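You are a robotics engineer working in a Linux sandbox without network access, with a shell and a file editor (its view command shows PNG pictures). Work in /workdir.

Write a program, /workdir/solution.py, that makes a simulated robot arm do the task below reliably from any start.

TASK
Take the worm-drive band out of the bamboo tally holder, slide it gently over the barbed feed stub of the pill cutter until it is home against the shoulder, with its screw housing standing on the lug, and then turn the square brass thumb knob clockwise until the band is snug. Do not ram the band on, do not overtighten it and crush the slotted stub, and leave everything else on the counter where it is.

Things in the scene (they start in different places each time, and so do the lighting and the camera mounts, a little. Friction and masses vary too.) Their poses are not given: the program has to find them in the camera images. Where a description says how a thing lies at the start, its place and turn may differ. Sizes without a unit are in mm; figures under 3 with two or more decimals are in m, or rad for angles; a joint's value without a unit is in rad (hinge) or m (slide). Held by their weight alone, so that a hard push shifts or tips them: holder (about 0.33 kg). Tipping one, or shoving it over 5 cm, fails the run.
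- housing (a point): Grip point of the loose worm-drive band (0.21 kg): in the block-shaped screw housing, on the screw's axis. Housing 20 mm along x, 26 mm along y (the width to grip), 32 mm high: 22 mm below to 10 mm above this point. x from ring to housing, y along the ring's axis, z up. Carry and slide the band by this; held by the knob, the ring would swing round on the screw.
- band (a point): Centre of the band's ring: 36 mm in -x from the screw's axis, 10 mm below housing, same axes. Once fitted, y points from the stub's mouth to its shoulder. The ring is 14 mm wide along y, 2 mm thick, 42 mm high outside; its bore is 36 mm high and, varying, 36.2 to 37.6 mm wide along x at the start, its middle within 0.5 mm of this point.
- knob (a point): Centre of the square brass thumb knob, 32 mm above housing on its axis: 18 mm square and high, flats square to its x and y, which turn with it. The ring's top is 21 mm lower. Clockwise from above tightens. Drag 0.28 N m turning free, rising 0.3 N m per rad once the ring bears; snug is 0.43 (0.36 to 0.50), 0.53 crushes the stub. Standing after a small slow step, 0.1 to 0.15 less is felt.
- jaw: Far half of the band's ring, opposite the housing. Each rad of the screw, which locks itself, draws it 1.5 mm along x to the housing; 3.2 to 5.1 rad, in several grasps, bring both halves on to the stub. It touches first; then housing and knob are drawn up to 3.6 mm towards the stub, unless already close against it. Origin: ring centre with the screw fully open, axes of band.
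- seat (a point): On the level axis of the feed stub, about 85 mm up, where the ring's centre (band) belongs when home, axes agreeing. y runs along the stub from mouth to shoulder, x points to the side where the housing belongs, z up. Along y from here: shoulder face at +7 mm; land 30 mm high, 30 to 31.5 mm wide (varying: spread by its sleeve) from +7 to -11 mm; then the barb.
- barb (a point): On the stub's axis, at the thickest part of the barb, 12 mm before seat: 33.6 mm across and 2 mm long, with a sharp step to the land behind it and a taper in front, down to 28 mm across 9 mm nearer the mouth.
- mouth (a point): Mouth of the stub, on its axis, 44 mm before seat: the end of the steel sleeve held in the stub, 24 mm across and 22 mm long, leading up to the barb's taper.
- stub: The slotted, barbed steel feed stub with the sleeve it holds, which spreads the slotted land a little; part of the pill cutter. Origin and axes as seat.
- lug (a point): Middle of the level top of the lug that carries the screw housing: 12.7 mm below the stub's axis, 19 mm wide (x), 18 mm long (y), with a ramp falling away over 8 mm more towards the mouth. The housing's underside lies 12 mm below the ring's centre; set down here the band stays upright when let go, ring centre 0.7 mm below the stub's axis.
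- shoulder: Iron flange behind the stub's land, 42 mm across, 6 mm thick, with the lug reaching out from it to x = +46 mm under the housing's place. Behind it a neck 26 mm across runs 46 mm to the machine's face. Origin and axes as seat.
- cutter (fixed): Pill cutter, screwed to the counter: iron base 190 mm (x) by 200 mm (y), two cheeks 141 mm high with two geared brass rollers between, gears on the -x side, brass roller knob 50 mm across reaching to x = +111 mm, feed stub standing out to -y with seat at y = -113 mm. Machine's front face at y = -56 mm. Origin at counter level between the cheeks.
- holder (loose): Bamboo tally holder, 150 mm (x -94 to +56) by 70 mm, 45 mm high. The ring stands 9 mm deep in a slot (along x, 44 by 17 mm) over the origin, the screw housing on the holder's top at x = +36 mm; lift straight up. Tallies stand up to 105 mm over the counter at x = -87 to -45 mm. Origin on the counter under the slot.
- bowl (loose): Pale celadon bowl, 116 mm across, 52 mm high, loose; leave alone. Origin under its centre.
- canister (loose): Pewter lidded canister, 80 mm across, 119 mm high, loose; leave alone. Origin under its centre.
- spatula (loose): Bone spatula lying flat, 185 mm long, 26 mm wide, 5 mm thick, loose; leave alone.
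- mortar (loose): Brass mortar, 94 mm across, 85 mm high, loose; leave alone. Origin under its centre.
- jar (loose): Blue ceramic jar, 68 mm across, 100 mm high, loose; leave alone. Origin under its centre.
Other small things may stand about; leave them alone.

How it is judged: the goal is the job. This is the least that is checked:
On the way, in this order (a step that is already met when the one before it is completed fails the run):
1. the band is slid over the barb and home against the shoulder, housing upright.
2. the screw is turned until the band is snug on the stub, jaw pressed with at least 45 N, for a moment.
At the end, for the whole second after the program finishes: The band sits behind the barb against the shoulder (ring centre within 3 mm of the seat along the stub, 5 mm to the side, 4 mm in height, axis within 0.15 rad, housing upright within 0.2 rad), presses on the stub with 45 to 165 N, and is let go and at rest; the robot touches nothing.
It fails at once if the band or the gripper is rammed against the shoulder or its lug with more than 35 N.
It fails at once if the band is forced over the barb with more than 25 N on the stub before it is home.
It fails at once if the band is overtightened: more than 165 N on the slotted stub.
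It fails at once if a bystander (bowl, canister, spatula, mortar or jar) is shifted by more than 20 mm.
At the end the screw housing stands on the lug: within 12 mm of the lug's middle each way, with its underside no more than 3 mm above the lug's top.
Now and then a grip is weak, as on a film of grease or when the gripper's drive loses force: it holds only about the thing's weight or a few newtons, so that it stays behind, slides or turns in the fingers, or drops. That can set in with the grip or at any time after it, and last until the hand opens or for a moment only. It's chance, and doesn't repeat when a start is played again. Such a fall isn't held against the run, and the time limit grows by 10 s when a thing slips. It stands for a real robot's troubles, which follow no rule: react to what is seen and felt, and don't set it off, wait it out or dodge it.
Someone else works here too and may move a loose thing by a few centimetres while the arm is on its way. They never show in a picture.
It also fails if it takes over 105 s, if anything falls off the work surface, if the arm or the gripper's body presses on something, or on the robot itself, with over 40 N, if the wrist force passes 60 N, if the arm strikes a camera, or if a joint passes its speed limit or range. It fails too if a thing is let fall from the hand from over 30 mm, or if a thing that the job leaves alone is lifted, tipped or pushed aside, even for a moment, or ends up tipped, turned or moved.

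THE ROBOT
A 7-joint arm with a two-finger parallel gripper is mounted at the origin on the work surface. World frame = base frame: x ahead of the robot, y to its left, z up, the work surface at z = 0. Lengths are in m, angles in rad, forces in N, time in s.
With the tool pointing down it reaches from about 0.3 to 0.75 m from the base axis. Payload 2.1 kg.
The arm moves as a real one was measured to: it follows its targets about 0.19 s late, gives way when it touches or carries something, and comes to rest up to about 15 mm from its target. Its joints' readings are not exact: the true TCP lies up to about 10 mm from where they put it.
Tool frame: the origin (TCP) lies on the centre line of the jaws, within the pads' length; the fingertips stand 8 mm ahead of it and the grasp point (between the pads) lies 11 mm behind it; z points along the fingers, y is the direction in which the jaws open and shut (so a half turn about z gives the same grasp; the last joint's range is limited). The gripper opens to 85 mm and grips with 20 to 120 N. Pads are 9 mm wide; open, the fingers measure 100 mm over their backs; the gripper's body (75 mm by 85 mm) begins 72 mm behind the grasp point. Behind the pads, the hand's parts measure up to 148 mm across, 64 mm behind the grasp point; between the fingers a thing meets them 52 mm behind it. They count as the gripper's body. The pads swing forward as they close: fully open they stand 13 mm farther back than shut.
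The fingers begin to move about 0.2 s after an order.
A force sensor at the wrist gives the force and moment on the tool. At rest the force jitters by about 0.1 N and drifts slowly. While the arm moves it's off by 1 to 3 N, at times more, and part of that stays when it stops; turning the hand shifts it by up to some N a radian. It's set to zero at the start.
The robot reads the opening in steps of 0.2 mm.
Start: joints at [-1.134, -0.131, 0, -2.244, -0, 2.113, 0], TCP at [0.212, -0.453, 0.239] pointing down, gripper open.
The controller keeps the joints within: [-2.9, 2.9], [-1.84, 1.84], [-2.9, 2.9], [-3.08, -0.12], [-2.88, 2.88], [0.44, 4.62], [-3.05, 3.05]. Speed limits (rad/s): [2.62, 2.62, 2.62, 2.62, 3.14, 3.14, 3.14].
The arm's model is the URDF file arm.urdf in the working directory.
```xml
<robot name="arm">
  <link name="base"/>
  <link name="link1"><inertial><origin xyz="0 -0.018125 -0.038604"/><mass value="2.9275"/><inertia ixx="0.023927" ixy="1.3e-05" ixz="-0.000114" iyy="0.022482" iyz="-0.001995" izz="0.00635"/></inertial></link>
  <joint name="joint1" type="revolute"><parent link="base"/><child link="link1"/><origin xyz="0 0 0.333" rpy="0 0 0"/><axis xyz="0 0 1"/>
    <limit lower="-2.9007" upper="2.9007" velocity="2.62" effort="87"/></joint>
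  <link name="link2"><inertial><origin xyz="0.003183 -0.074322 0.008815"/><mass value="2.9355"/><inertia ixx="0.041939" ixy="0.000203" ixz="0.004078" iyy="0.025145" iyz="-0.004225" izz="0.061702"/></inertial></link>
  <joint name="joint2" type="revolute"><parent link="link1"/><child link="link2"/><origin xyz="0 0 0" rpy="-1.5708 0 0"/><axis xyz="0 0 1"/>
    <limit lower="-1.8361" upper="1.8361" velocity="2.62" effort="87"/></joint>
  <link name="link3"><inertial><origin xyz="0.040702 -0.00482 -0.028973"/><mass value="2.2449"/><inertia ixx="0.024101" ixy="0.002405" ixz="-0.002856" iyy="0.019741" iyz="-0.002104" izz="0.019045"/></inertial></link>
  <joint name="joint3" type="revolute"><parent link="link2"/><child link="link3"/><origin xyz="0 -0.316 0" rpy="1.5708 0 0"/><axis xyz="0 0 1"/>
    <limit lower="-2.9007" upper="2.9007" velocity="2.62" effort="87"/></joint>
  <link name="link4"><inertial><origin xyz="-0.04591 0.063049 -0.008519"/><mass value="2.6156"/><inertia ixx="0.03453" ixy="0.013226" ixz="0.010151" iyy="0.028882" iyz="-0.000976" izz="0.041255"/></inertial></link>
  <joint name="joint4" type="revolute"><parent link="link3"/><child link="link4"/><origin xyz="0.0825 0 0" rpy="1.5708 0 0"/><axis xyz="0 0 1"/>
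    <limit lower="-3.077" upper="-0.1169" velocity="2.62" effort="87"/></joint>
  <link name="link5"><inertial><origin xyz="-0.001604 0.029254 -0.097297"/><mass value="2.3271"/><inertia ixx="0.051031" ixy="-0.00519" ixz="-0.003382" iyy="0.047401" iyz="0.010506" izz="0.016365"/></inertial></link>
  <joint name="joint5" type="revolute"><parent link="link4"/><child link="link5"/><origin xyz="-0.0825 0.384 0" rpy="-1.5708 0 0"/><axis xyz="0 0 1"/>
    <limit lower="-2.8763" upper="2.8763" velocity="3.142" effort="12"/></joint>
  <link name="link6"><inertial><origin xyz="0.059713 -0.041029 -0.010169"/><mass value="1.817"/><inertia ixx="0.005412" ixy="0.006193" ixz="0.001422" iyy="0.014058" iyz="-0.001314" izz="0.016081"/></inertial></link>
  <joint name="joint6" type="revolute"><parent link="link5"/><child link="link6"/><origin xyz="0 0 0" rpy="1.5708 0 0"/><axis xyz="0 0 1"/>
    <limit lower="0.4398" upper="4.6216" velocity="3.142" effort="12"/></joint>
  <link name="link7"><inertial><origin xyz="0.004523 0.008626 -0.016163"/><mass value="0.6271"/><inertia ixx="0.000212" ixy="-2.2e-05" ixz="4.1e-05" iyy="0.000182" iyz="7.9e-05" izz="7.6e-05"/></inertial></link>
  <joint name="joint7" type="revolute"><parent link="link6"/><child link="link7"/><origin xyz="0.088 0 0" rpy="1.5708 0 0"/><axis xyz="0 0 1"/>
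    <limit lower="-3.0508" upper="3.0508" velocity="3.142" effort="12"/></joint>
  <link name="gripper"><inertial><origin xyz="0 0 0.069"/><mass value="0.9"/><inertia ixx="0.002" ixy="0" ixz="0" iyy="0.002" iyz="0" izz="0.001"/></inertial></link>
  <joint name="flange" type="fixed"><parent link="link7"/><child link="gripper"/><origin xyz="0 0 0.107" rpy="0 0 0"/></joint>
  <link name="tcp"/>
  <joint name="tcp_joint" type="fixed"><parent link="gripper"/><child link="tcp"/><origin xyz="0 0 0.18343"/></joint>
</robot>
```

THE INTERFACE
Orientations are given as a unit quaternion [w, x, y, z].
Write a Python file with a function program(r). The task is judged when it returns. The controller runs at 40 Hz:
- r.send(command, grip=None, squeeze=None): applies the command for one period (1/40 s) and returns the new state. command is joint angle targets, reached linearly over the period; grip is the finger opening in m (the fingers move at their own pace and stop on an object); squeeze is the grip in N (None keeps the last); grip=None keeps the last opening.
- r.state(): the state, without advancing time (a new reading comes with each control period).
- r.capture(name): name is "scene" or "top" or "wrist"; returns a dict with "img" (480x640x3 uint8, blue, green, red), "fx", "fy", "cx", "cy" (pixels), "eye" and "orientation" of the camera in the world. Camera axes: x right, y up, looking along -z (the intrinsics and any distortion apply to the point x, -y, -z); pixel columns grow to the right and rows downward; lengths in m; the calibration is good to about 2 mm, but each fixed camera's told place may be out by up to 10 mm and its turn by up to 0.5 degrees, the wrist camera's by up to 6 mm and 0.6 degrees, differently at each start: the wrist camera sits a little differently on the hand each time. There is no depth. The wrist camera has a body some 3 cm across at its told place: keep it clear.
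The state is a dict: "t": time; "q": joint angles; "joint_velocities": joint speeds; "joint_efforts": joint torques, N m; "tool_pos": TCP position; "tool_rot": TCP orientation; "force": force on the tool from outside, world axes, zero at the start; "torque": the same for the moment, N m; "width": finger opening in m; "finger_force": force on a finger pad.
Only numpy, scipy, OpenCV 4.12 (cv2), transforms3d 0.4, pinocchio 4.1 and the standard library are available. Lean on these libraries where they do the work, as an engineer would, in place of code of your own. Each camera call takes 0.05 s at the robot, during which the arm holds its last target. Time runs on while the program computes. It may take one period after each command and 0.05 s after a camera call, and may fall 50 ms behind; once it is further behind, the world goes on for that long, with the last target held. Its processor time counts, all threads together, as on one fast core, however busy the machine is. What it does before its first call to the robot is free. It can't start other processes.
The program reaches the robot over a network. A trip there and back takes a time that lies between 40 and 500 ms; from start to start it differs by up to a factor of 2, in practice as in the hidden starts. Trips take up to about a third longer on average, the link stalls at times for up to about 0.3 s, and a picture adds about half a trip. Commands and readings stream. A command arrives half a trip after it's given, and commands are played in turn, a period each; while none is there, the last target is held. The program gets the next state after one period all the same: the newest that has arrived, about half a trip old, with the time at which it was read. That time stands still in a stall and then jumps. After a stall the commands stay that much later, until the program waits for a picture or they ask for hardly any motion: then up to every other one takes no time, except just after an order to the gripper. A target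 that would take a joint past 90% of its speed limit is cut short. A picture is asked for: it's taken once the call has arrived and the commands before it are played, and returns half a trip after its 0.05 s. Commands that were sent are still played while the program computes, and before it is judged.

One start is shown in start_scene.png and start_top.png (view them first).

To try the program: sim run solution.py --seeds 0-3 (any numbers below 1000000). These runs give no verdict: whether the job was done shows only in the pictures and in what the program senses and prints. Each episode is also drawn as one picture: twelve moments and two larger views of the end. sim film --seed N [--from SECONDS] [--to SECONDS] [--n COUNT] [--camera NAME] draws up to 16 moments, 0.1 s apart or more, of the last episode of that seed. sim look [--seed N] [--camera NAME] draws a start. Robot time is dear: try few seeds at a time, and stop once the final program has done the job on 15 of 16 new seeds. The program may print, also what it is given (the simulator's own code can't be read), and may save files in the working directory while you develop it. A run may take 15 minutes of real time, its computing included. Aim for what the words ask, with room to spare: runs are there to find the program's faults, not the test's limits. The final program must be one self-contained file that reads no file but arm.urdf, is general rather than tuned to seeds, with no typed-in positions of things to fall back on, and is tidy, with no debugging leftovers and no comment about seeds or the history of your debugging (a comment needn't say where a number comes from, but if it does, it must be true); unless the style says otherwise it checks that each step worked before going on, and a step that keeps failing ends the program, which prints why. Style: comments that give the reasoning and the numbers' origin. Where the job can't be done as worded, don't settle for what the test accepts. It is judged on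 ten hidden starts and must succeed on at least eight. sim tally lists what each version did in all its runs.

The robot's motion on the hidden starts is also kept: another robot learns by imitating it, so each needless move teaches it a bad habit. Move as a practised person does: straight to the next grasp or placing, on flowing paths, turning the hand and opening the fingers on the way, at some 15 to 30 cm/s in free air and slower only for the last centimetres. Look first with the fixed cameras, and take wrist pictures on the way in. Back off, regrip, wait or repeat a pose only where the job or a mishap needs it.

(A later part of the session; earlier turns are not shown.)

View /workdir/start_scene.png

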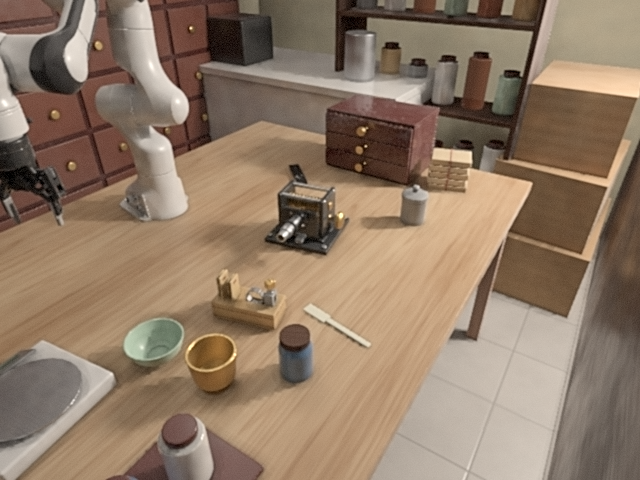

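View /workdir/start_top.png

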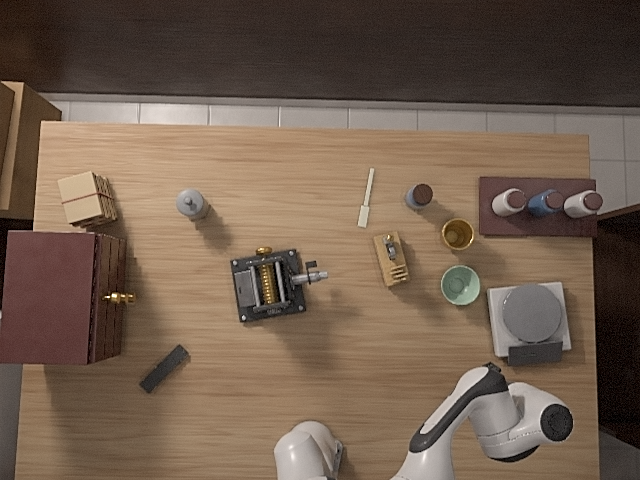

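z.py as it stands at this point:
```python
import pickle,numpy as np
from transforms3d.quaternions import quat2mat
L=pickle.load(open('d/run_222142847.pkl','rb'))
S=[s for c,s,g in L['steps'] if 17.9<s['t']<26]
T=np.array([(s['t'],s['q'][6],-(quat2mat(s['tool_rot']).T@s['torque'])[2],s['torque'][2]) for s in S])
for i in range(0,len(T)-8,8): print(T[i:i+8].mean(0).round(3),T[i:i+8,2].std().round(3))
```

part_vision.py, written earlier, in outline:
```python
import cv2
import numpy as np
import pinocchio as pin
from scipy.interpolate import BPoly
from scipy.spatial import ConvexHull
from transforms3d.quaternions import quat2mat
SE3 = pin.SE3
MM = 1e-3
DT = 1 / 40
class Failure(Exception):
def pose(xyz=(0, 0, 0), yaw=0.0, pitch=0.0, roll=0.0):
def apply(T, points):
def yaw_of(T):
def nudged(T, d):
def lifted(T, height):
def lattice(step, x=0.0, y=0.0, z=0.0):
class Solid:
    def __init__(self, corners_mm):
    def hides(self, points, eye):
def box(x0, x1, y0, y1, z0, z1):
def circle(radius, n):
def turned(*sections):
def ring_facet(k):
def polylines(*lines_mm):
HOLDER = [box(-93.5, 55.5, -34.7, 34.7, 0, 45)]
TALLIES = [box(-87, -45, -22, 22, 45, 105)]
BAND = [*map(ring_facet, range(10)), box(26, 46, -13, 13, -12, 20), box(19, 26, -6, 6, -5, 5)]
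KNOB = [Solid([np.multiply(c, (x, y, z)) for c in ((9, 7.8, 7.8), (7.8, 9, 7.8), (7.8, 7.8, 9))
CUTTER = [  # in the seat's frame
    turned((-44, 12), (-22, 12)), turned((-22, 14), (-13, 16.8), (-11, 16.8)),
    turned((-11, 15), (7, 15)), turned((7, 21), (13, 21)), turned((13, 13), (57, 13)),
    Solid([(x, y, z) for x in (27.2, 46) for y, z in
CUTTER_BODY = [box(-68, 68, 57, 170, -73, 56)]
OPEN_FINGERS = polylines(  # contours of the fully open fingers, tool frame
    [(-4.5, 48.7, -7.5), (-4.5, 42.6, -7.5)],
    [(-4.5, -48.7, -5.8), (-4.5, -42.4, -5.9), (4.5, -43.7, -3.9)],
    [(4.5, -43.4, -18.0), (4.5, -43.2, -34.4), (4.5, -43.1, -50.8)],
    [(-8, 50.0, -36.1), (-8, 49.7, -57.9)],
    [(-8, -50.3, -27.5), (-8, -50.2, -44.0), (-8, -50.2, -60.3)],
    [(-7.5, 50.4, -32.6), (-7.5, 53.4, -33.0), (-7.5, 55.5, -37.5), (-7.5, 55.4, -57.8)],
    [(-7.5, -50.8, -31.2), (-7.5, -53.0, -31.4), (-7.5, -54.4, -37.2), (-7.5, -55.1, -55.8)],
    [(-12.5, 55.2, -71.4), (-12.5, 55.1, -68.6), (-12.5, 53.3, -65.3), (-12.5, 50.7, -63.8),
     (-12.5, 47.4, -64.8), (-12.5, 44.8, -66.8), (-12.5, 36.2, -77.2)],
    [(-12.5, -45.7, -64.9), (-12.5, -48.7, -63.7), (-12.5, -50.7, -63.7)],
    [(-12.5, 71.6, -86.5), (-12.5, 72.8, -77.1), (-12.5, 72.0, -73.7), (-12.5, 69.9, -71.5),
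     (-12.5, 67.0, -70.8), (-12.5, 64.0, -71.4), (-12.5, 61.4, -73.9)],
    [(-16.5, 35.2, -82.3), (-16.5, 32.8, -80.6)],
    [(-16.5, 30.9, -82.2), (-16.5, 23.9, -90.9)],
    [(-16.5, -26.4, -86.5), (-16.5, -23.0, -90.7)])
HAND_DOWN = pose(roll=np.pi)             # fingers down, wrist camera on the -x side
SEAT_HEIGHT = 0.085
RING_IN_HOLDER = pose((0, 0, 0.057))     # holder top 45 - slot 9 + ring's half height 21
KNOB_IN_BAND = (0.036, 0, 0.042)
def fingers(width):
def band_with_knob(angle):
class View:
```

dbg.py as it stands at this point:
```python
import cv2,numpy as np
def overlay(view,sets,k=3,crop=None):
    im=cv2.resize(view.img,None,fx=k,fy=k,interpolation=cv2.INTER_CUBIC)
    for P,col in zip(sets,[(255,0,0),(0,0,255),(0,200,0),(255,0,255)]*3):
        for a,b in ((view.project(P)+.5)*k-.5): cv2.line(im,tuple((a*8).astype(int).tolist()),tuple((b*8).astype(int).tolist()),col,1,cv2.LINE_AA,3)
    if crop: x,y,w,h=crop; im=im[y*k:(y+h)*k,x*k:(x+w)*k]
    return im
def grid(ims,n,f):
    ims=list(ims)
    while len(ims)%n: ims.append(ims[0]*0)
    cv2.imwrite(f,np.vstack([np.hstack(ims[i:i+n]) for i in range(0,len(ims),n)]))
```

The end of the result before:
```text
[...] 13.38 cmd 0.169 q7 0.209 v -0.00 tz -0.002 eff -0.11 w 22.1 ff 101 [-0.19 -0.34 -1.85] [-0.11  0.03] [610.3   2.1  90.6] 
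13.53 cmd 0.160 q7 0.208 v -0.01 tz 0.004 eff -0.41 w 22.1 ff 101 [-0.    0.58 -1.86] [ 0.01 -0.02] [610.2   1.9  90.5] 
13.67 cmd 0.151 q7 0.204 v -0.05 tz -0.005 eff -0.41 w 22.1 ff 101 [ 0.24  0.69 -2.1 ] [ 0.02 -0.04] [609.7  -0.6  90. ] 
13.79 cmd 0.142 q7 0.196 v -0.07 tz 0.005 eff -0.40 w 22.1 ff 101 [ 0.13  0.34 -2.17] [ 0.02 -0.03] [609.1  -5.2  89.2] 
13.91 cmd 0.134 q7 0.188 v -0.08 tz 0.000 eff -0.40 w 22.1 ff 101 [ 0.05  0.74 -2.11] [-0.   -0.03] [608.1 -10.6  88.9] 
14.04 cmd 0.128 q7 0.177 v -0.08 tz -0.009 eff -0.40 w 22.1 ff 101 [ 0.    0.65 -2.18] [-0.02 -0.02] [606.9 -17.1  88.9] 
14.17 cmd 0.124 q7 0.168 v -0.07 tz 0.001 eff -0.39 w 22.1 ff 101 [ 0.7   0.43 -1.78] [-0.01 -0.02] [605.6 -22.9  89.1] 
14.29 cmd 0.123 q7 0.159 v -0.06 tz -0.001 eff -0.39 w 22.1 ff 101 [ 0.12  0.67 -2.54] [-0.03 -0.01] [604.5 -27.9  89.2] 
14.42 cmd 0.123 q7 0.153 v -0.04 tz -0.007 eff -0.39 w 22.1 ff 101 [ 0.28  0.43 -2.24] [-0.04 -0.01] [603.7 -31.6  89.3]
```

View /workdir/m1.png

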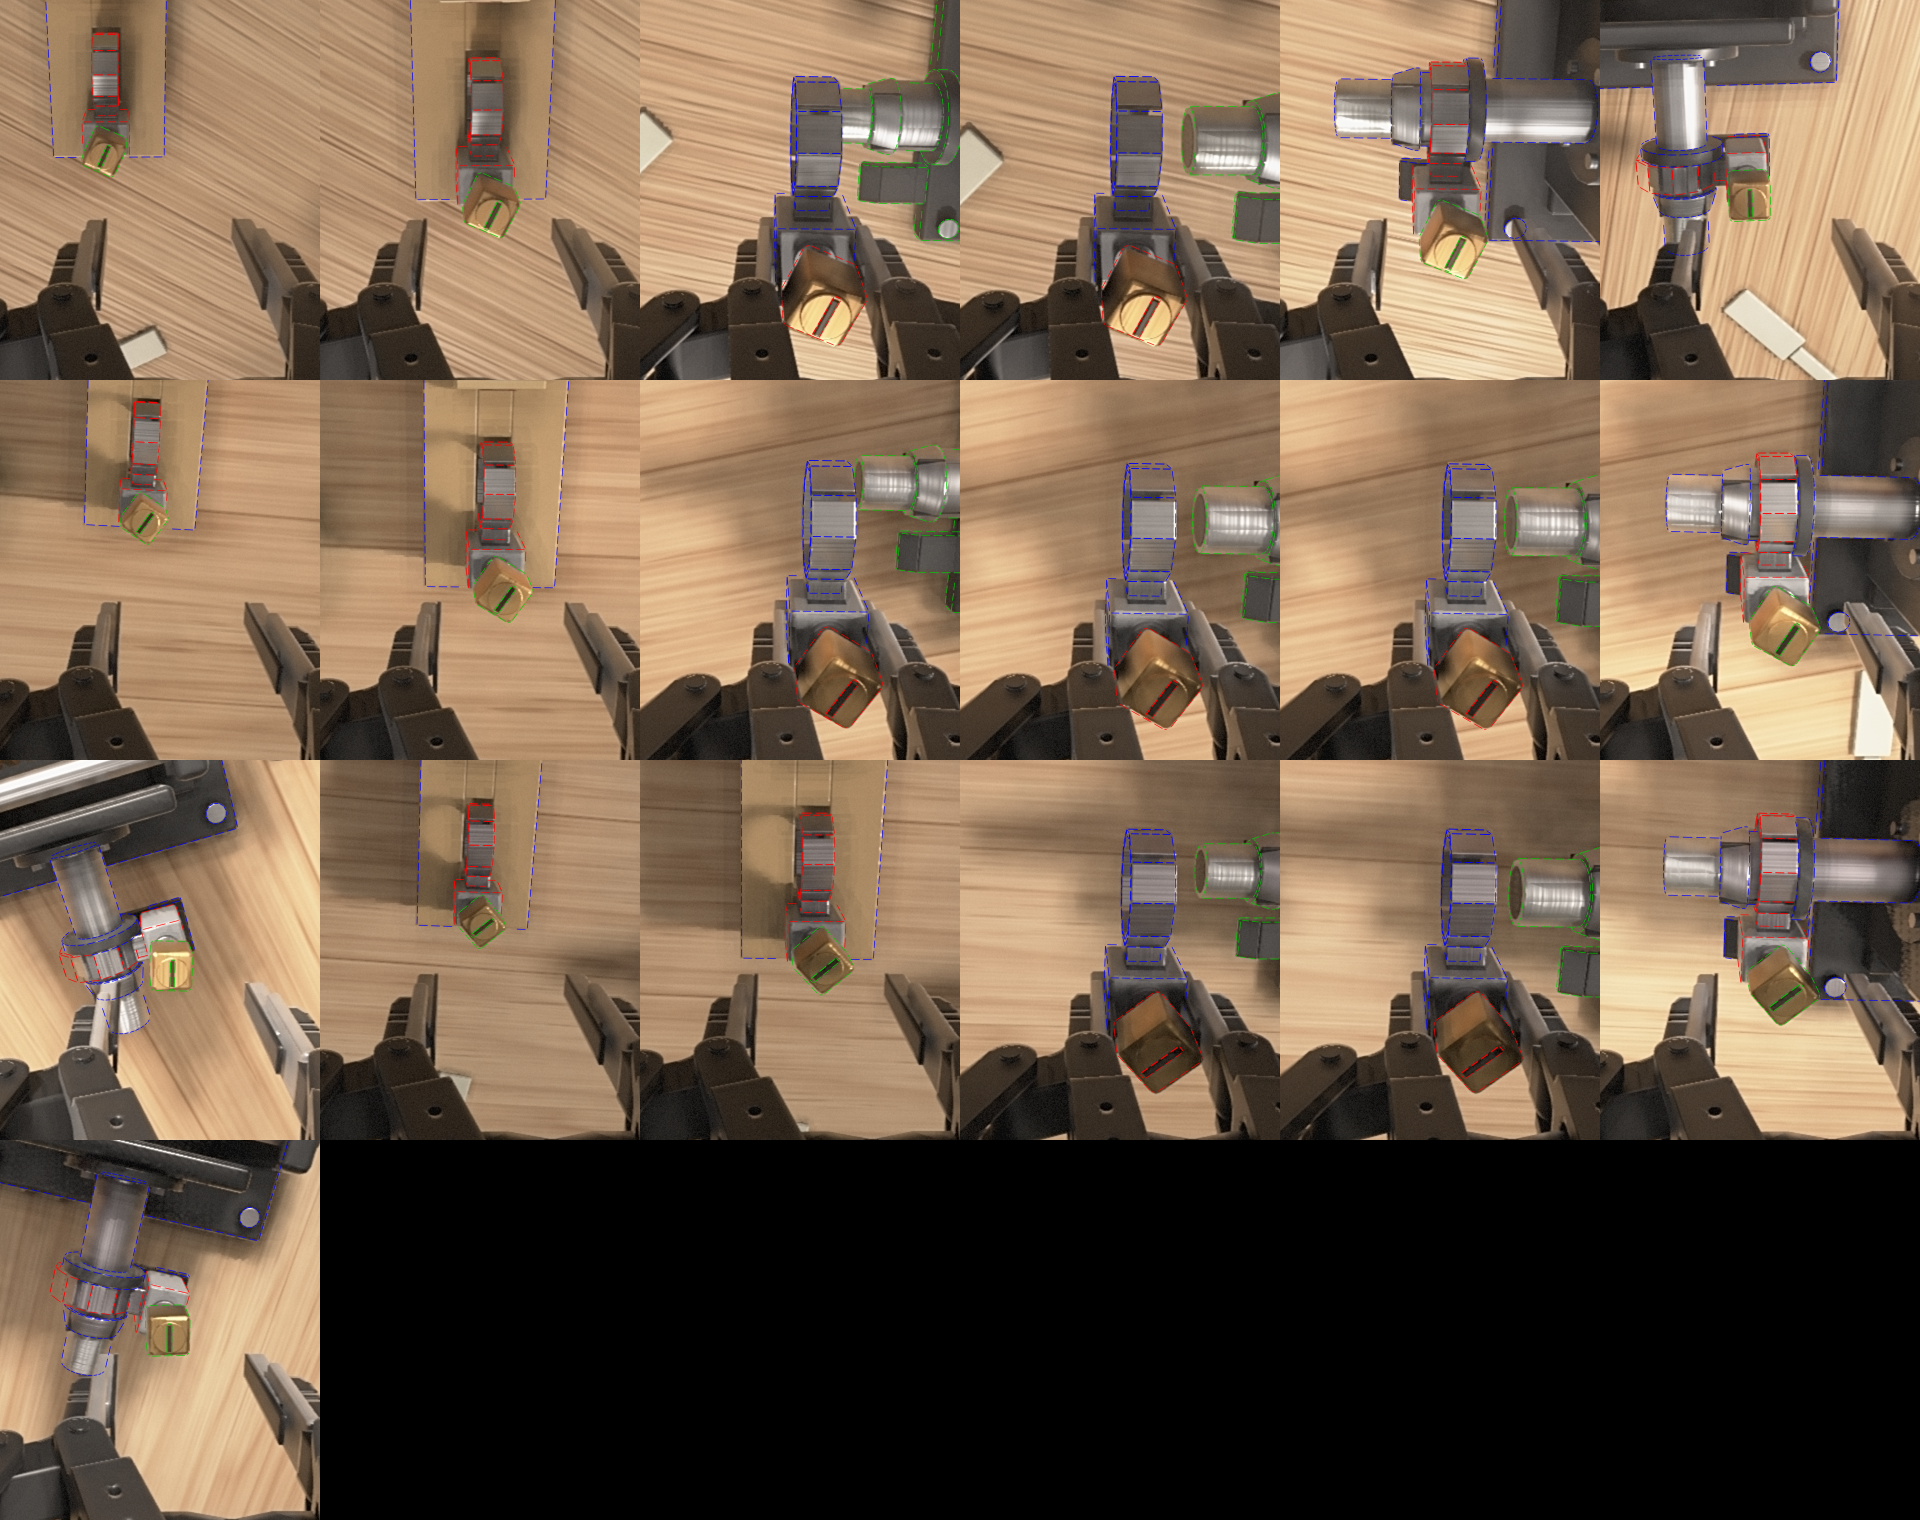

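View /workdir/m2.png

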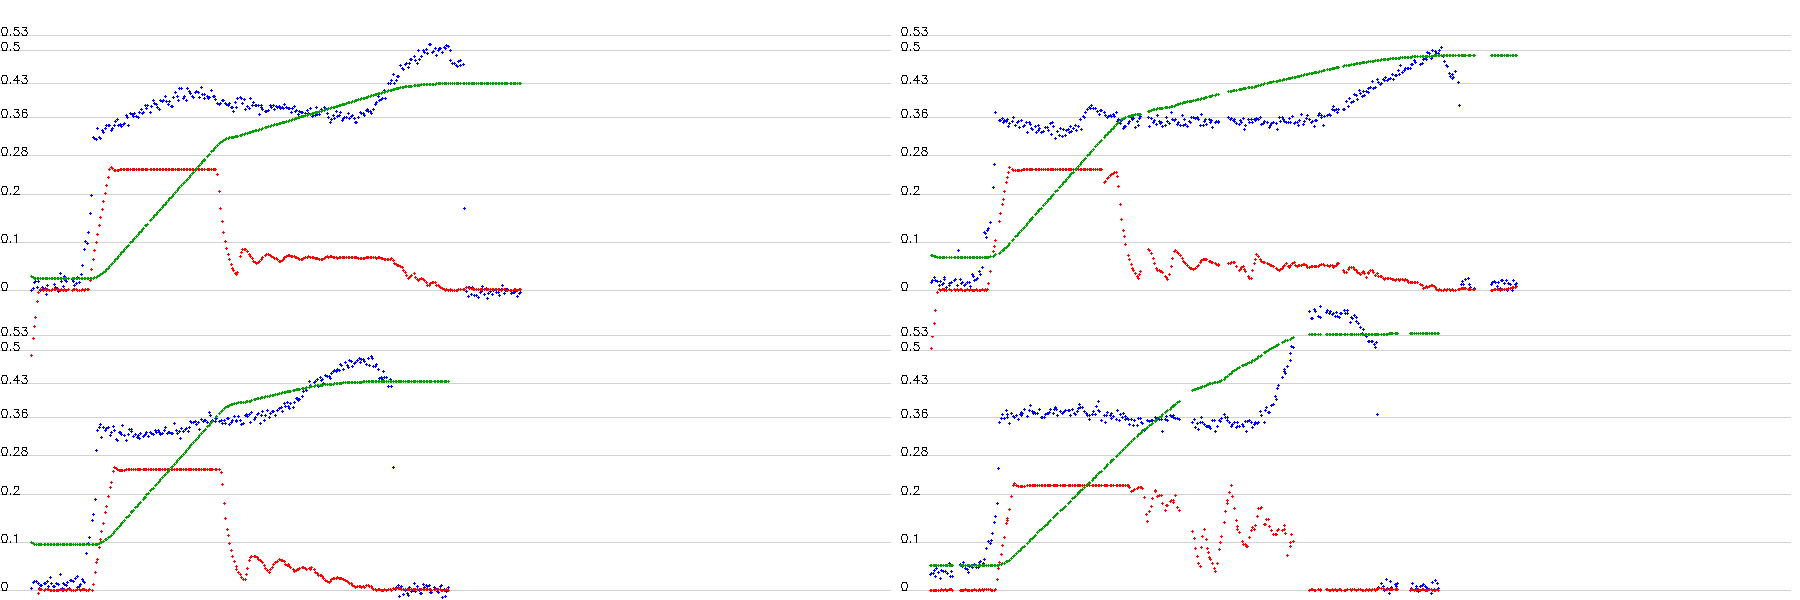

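```bash
cd /workdir; cat > z.py <<'E'
import pickle,numpy as np
np.set_printoptions(linewidth=200,suppress=True,precision=3)
from transforms3d.quaternions import quat2mat
for f in 'd/run_222387649.pkl d/run_222397826.pkl d/run_222387248.pkl d/run_222142847.pkl'.split():
    L=pickle.load(open(f,'rb')); print(f)
    free=[s for c,s,g in L['steps'] if s['width']>.04 and s['t']>14 and abs(s['joint_velocities'][6])>.1]; free.sort(key=lambda s:s['q'][6])
    S=[s for c,s,g in L['steps'] if .011<s['width']<.017 and s['joint_velocities'][6]>.03]
    # bias as a rotating vector
    A=lambda q:np.c_[np.cos(q),np.sin(q),np.ones(len(q))]
    qf=np.array([s['q'][6] for s in free]); B=np.linalg.lstsq(A(qf),np.array([np.r_[s['force'],s['torque']] for s in free]),rcond=None)[0]
    q=np.array([s['q'][6] for s in S]); W=np.array([np.r_[s['force'],s['torque']] for s in S])-A(q)@B
    tz=np.array([-quat2mat(s['tool_rot'])[:,2]@s['torque'] for s in S]); e=np.array([s['joint_efforts'][6] for s in S])
    Mk=W[:,3:]-np.cross([0,0,-.287],W[:,:3])
    for a in np.arange(q.min(),q.max(),.25):
        m=(q>=a)&(q<a+.25)
        if m.any(): print('%.2f tz %.3f eff %.3f'%(a-q.min(),tz[m].mean(),e[m].mean()),W[m,:3].mean(0).round(1),Mk[m,:2].mean(0).round(2),'z-bias',(A(q[m])@B)[:,5].mean().round(3))
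E
python3 z.py
```

```text
d/run_222387649.pkl
0.00 tz 0.304 eff 0.889 [ 0.  -6.9  2.1] [-0.22  0.03] z-bias 0.005
0.25 tz 0.343 eff 0.777 [-0.7 -7.3  4.3] [-0.19  0.12] z-bias 0.013
0.50 tz 0.349 eff 0.764 [-1.3 -7.6  6. ] [-0.09  0.09] z-bias 0.019
0.75 tz 0.364 eff 0.766 [-1.6 -7.7  5.9] [-0.08  0.06] z-bias 0.025
1.00 tz 0.376 eff 0.762 [-1.8 -7.9  6.3] [-0.04  0.04] z-bias 0.03
1.25 tz 0.383 eff 0.772 [-2.1 -7.8  6.1] [-0.08 -0.  ] z-bias 0.034
1.50 tz 0.392 eff 0.779 [-2.9 -8.2  5.7] [-0.02 -0.17] z-bias 0.037
1.75 tz 0.395 eff 0.777 [-2.6 -8.1  5.9] [-0.12 -0.05] z-bias 0.039
2.00 tz 0.409 eff 0.782 [-3.3 -8.2  6. ] [-0.23 -0.19] z-bias 0.039
2.25 tz 0.409 eff 0.778 [-3.8 -8.3  6. ] [-0.28 -0.28] z-bias 0.037
2.50 tz 0.405 eff 0.778 [-3.2 -8.5  6.1] [-0.28 -0.06] z-bias 0.034
2.75 tz 0.401 eff 0.750 [-3.7 -8.1  5.9] [-0.44 -0.12] z-bias 0.03
3.00 tz 0.387 eff 0.633 [-3.5 -8.   5.9] [-0.53 -0.03] z-bias 0.024
3.25 tz 0.381 eff 0.708 [-3.6 -8.2  5.9] [-0.43  0.  ] z-bias 0.018
3.50 tz 0.371 eff 0.706 [-3.7 -7.7  5.9] [-0.43  0.05] z-bias 0.012
3.75 tz 0.361 eff 0.708 [-3.7 -7.1  6. ] [-0.39  0.09] z-bias 0.006
4.00 tz 0.405 eff 0.753 [-3.9 -6.6  6.1] [-0.33  0.09] z-bias -0.0
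4.25 tz 0.487 eff 0.821 [-4.  -6.6  5.9] [-0.3   0.04] z-bias -0.004
d/run_222397826.pkl
0.00 tz 0.296 eff 0.858 [-2.6 -7.2  2.9] [-0.05  0.08] z-bias 0.018
0.25 tz 0.349 eff 0.785 [-2.9 -7.2  2.4] [ 0.02 -0.08] z-bias 0.015
0.50 tz 0.343 eff 0.767 [-2.1 -7.8  2.9] [ 0.06 -0.08] z-bias 0.012
0.75 tz 0.338 eff 0.769 [-1.  -8.   2.9] [0.02 0.03] z-bias 0.009
1.00 tz 0.336 eff 0.766 [-1.  -7.6  3.3] [-0.11 -0.05] z-bias 0.005
1.25 tz 0.334 eff 0.773 [-0.6 -7.9  3.4] [-0.09  0.04] z-bias 0.002
1.50 tz 0.328 eff 0.768 [-0.8 -7.7  3.6] [-0.19 -0.02] z-bias -0.002
1.75 tz 0.335 eff 0.768 [-1.2 -8.1  3.3] [-0.2  -0.14] z-bias -0.004
2.00 tz 0.357 eff 0.773 [-2.3 -7.8  3.9] [-0.41  0.06] z-bias -0.006
2.25 tz 0.379 eff 0.783 [-5.1 -8.2  5.3] [-0.38  0.03] z-bias -0.008
2.50 tz 0.368 eff 0.788 [-5.3 -7.8  5.3] [-0.42  0.08] z-bias -0.008
2.75 tz 0.361 eff 0.710 [-5.2 -6.9  5. ] [-0.36  0.18] z-bias -0.008
3.00 tz 0.351 eff 0.678 [-5.1 -5.8  5.2] [-0.49  0.23] z-bias -0.006
3.25 tz 0.352 eff 0.691 [-5.  -5.8  5.5] [-0.41  0.31] z-bias -0.004
3.50 tz 0.350 eff 0.692 [-4.9 -5.6  5.5] [-0.39  0.38] z-bias -0.001
3.75 tz 0.350 eff 0.701 [-4.8 -5.4  5.5] [-0.35  0.44] z-bias 0.002
4.00 tz 0.362 eff 0.711 [-4.2 -5.2  5.7] [-0.3   0.53] z-bias 0.006
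4.25 tz 0.442 eff 0.786 [-2.2 -5.2  4.1] [-0.26  0.57] z-bias 0.009
d/run_222387248.pkl
0.00 tz 0.305 eff 0.886 [ 0.3 -6.6  2.7] [-0.19  0.08] z-bias 0.012
0.25 tz 0.325 eff 0.777 [ 1.  -6.9  2.7] [-0.1  -0.01] z-bias 0.008
0.50 tz 0.328 eff 0.763 [ 1.6 -7.1  2.7] [-0.07  0.03] z-bias 0.005
0.75 tz 0.320 eff 0.764 [ 1.  -6.4  3.1] [-0.3  -0.16] z-bias 0.003
1.00 tz 0.324 eff 0.768 [ 1.  -6.5  3.1] [-0.3  -0.09] z-bias 0.0
1.25 tz 0.328 eff 0.767 [ 0.5 -6.6  3. ] [-0.32 -0.17] z-bias -0.002
1.50 tz 0.329 eff 0.764 [ 0.4 -6.9  3.4] [-0.3  -0.17] z-bias -0.003
1.75 tz 0.331 eff 0.767 [ 0.5 -7.   3.5] [-0.37 -0.09] z-bias -0.004
2.00 tz 0.339 eff 0.770 [-0.3 -7.7  3.7] [-0.27 -0.06] z-bias -0.003
2.25 tz 0.347 eff 0.766 [-1.4 -8.4  4.5] [-0.17  0.02] z-bias -0.003
2.50 tz 0.355 eff 0.764 [-2.2 -8.2  5.1] [-0.3   0.18] z-bias -0.001
2.75 tz 0.352 eff 0.672 [-2.4 -8.   5.5] [-0.26  0.26] z-bias 0.001
3.00 tz 0.356 eff 0.656 [-2.2 -7.9  4.9] [-0.19  0.33] z-bias 0.004
3.25 tz 0.382 eff 0.726 [-1.8 -7.5  4.8] [-0.14  0.48] z-bias 0.007
3.50 tz 0.458 eff 0.794 [-1.3 -7.   4.3] [-0.13  0.6 ] z-bias 0.009
d/run_222142847.pkl
0.00 tz 0.338 eff 0.869 [-1.5 -6.1  2.1] [-0.01 -0.08] z-bias 0.043
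0.25 tz 0.366 eff 0.743 [-1.4 -5.3  2.8] [ 0.03 -0.01] z-bias 0.049
0.50 tz 0.372 eff 0.748 [-1.4 -5.   3. ] [-0.04 -0.12] z-bias 0.053
0.75 tz 0.366 eff 0.749 [-1.3 -5.4  2.8] [ 0.07 -0.17] z-bias 0.055
1.00 tz 0.372 eff 0.749 [-0.5 -5.6  2.4] [-0.01 -0.07] z-bias 0.055
1.25 tz 0.372 eff 0.751 [-0.4 -5.9  2.3] [-0.14 -0.15] z-bias 0.053
1.50 tz 0.376 eff 0.756 [-0.1 -6.5  1.5] [-0.22 -0.22] z-bias 0.05
1.75 tz 0.367 eff 0.761 [ 0.6 -6.9 -0.4] [-0.17 -0.17] z-bias 0.045
2.00 tz 0.367 eff 0.763 [ 0.5 -7.1 -0.3] [-0.18 -0.24] z-bias 0.039
2.25 tz 0.362 eff 0.760 [ 0.7 -6.7 -0. ] [-0.31 -0.16] z-bias 0.032
2.50 tz 0.358 eff 0.729 [ 0.8 -6.7  0.3] [-0.31 -0.04] z-bias 0.024
2.75 tz 0.350 eff 0.756 [-0.3 -6.5  0.7] [-0.34 -0.19] z-bias 0.017
3.00 tz 0.349 eff 0.681 [-1.  -6.4  1.2] [-0.43 -0.06] z-bias 0.01
3.25 tz 0.354 eff 0.755 [-2.1 -6.9  2.9] [-0.38  0.13] z-bias 0.004
3.50 tz 0.357 eff 0.757 [-3.4 -7.1  3.5] [-0.29  0.1 ] z-bias -0.001
3.75 tz 0.347 eff 0.684 [-4.2 -6.5  5.2] [-0.27  0.06] z-bias -0.005
4.00 tz 0.348 eff 0.765 [-4.5 -6.3  6. ] [-0.22  0.05] z-bias -0.005
4.25 tz 0.344 eff 0.619 [-4.9 -6.   6.6] [-0.18  0.  ] z-bias -0.005
4.50 tz 0.355 eff 0.787 [-4.6 -6.   6.4] [-0.16  0.14] z-bias -0.002
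4.75 tz 0.412 eff 0.747 [-4.6 -6.2  6.4] [-0.08  0.16] z-bias 0.002
5.00 tz 0.500 eff 0.684 [-4.7 -6.3  5.8] [-0.09  0.12] z-bias 0.006
```

```bash
cd /workdir; cat > z.py <<'E'
import pickle,numpy as np,cv2
np.set_printoptions(linewidth=200,suppress=True,precision=4)
from transforms3d.quaternions import quat2mat
im=np.full((1200,1800,3),255,np.uint8)
for k,f in enumerate('d/run_222387649.pkl d/run_222397826.pkl d/run_222387248.pkl d/run_222142847.pkl'.split()):
    L=pickle.load(open(f,'rb'))
    S=list({s['t']:s for c,s,g in L['steps'] if .011<s['width']<.017 and s['joint_velocities'][6]>.02}.values())
    q=np.array([s['q'][6] for s in S]); v=np.array([s['joint_velocities'][6] for s in S]); t=np.array([s['t'] for s in S]); a=np.gradient(v,t)
    tz=np.array([-quat2mat(s['tool_rot'])[:,2]@s['torque'] for s in S]); e=np.array([s['joint_efforts'][6] for s in S]); F=np.array([s['force'] for s in S])
    m=(q>q[0]+.2)&(q<q[-1]-.55); x=np.linalg.lstsq(np.c_[a,v,a*0+1][m],e[m],rcond=None)[0]; print(x)
    A=np.c_[F[:,:2],np.cos(q),np.sin(q),a*0+1]; y=np.linalg.lstsq(A[m],tz[m],rcond=None)[0]; print('  ',y,(A@y-tz)[m].std())
    ox,oy=900*(k%2),600*(k//2)
    for z in (.2,.28,.36,.43,.5,.53): cv2.line(im,(ox,int(oy+790-z*1300)),(ox+890,int(oy+790-z*1300)),(210,210,210)); cv2.putText(im,str(z),(ox,int(oy+790-z*1300)),0,.4,(0,0,0))
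    for qi,ei,ti,vi,ai in zip(q,e,tz,v,a):
        X=int(ox+880+(qi-q[-1])*400)
        if X>ox:
            cv2.circle(im,(X,int(oy+790-ti*1300)),2,(255,0,0),-1); cv2.circle(im,(X,int(oy+790-(ei-.39-.05*vi)*1300)),2,(0,0,255),-1)
cv2.imwrite('m2.png',im)
E
python3 z.py
```

View /workdir/m2.png

```text
[0.0451 0.0581 0.6861]
   [-0.0005  0.001   0.0401 -0.0215  0.3627] 0.00749089552907375
[0.0454 0.0621 0.679 ]
   [-0.0079 -0.0062  0.0094 -0.0053  0.2738] 0.008405480844837608
[0.0474 0.0215 0.7332]
   [-0.0031  0.     -0.0045  0.0144  0.3399] 0.006994246380653749
[0.0501 0.0564 0.6795]
   [-0.0018 -0.0028  0.0021 -0.0064  0.3295] 0.008032621018505522
```

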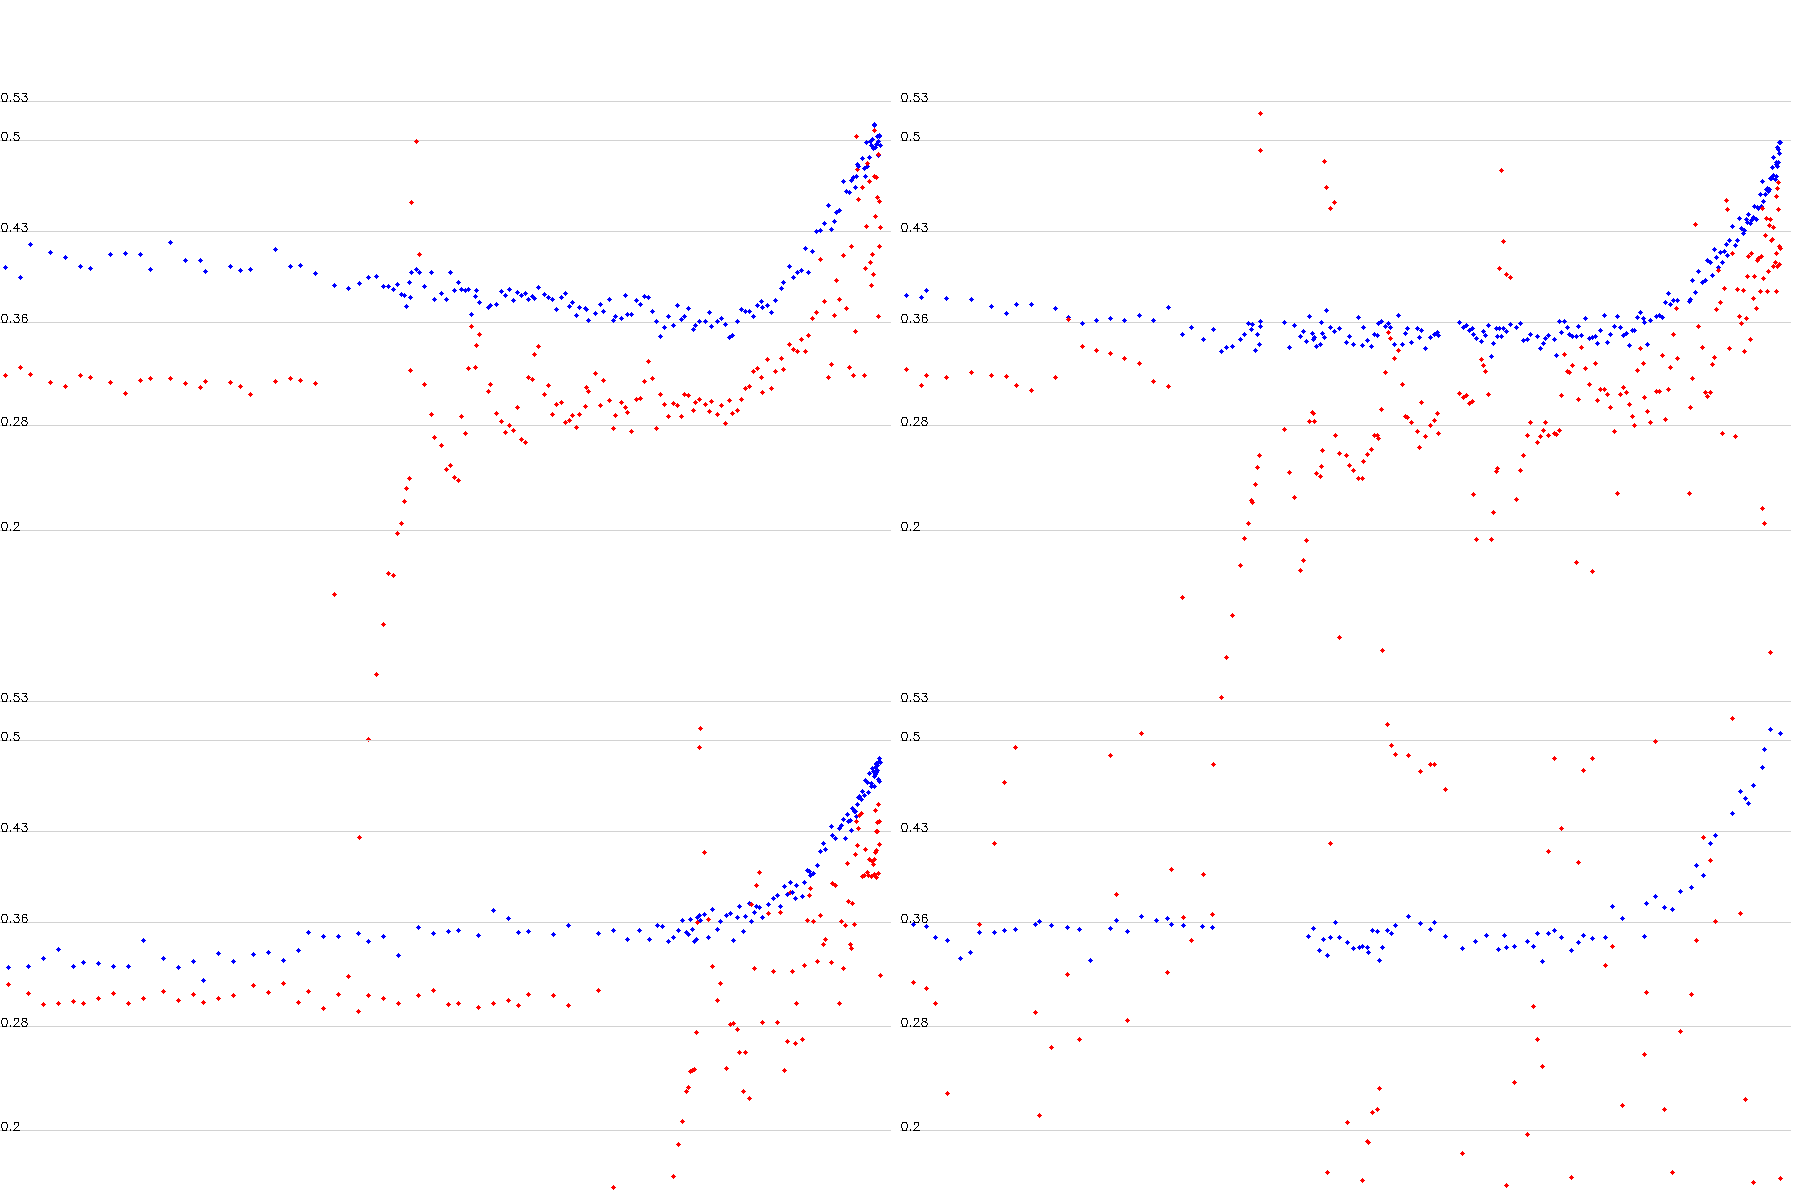

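```bash
cd /workdir; cat > z.py <<'E'
import sys,pickle
from part_vision import *; from dbg import *
ims=[]
for f in ('d/run_222142847.pkl','d/run_222387649.pkl','d/run_222397826.pkl'):
    L=pickle.load(open(f,'rb')); sh=[s for s in L['shows'] if any(len(m)==12 for m,P in s[2])][3]
    i,T,things=sh; v=View(L['shots'][i]); v.img=(255*(L['shots'][i]['img']/255)**.7).astype(np.uint8); v.T=SE3(T); th=[([Solid(c) for c in m],SE3(P)) for m,P in things if len(m) in(12,2)]
    c=v.project(th[0][1].translation).astype(int)
    ims.append(overlay(v,[apply(P,v.outline(m,P,th)) for m,P in th],6,(c[0]-45,c[1]-70,105,280)))
grid(ims,3,'m1.png')
E
python3 z.py
```

View /workdir/m1.png

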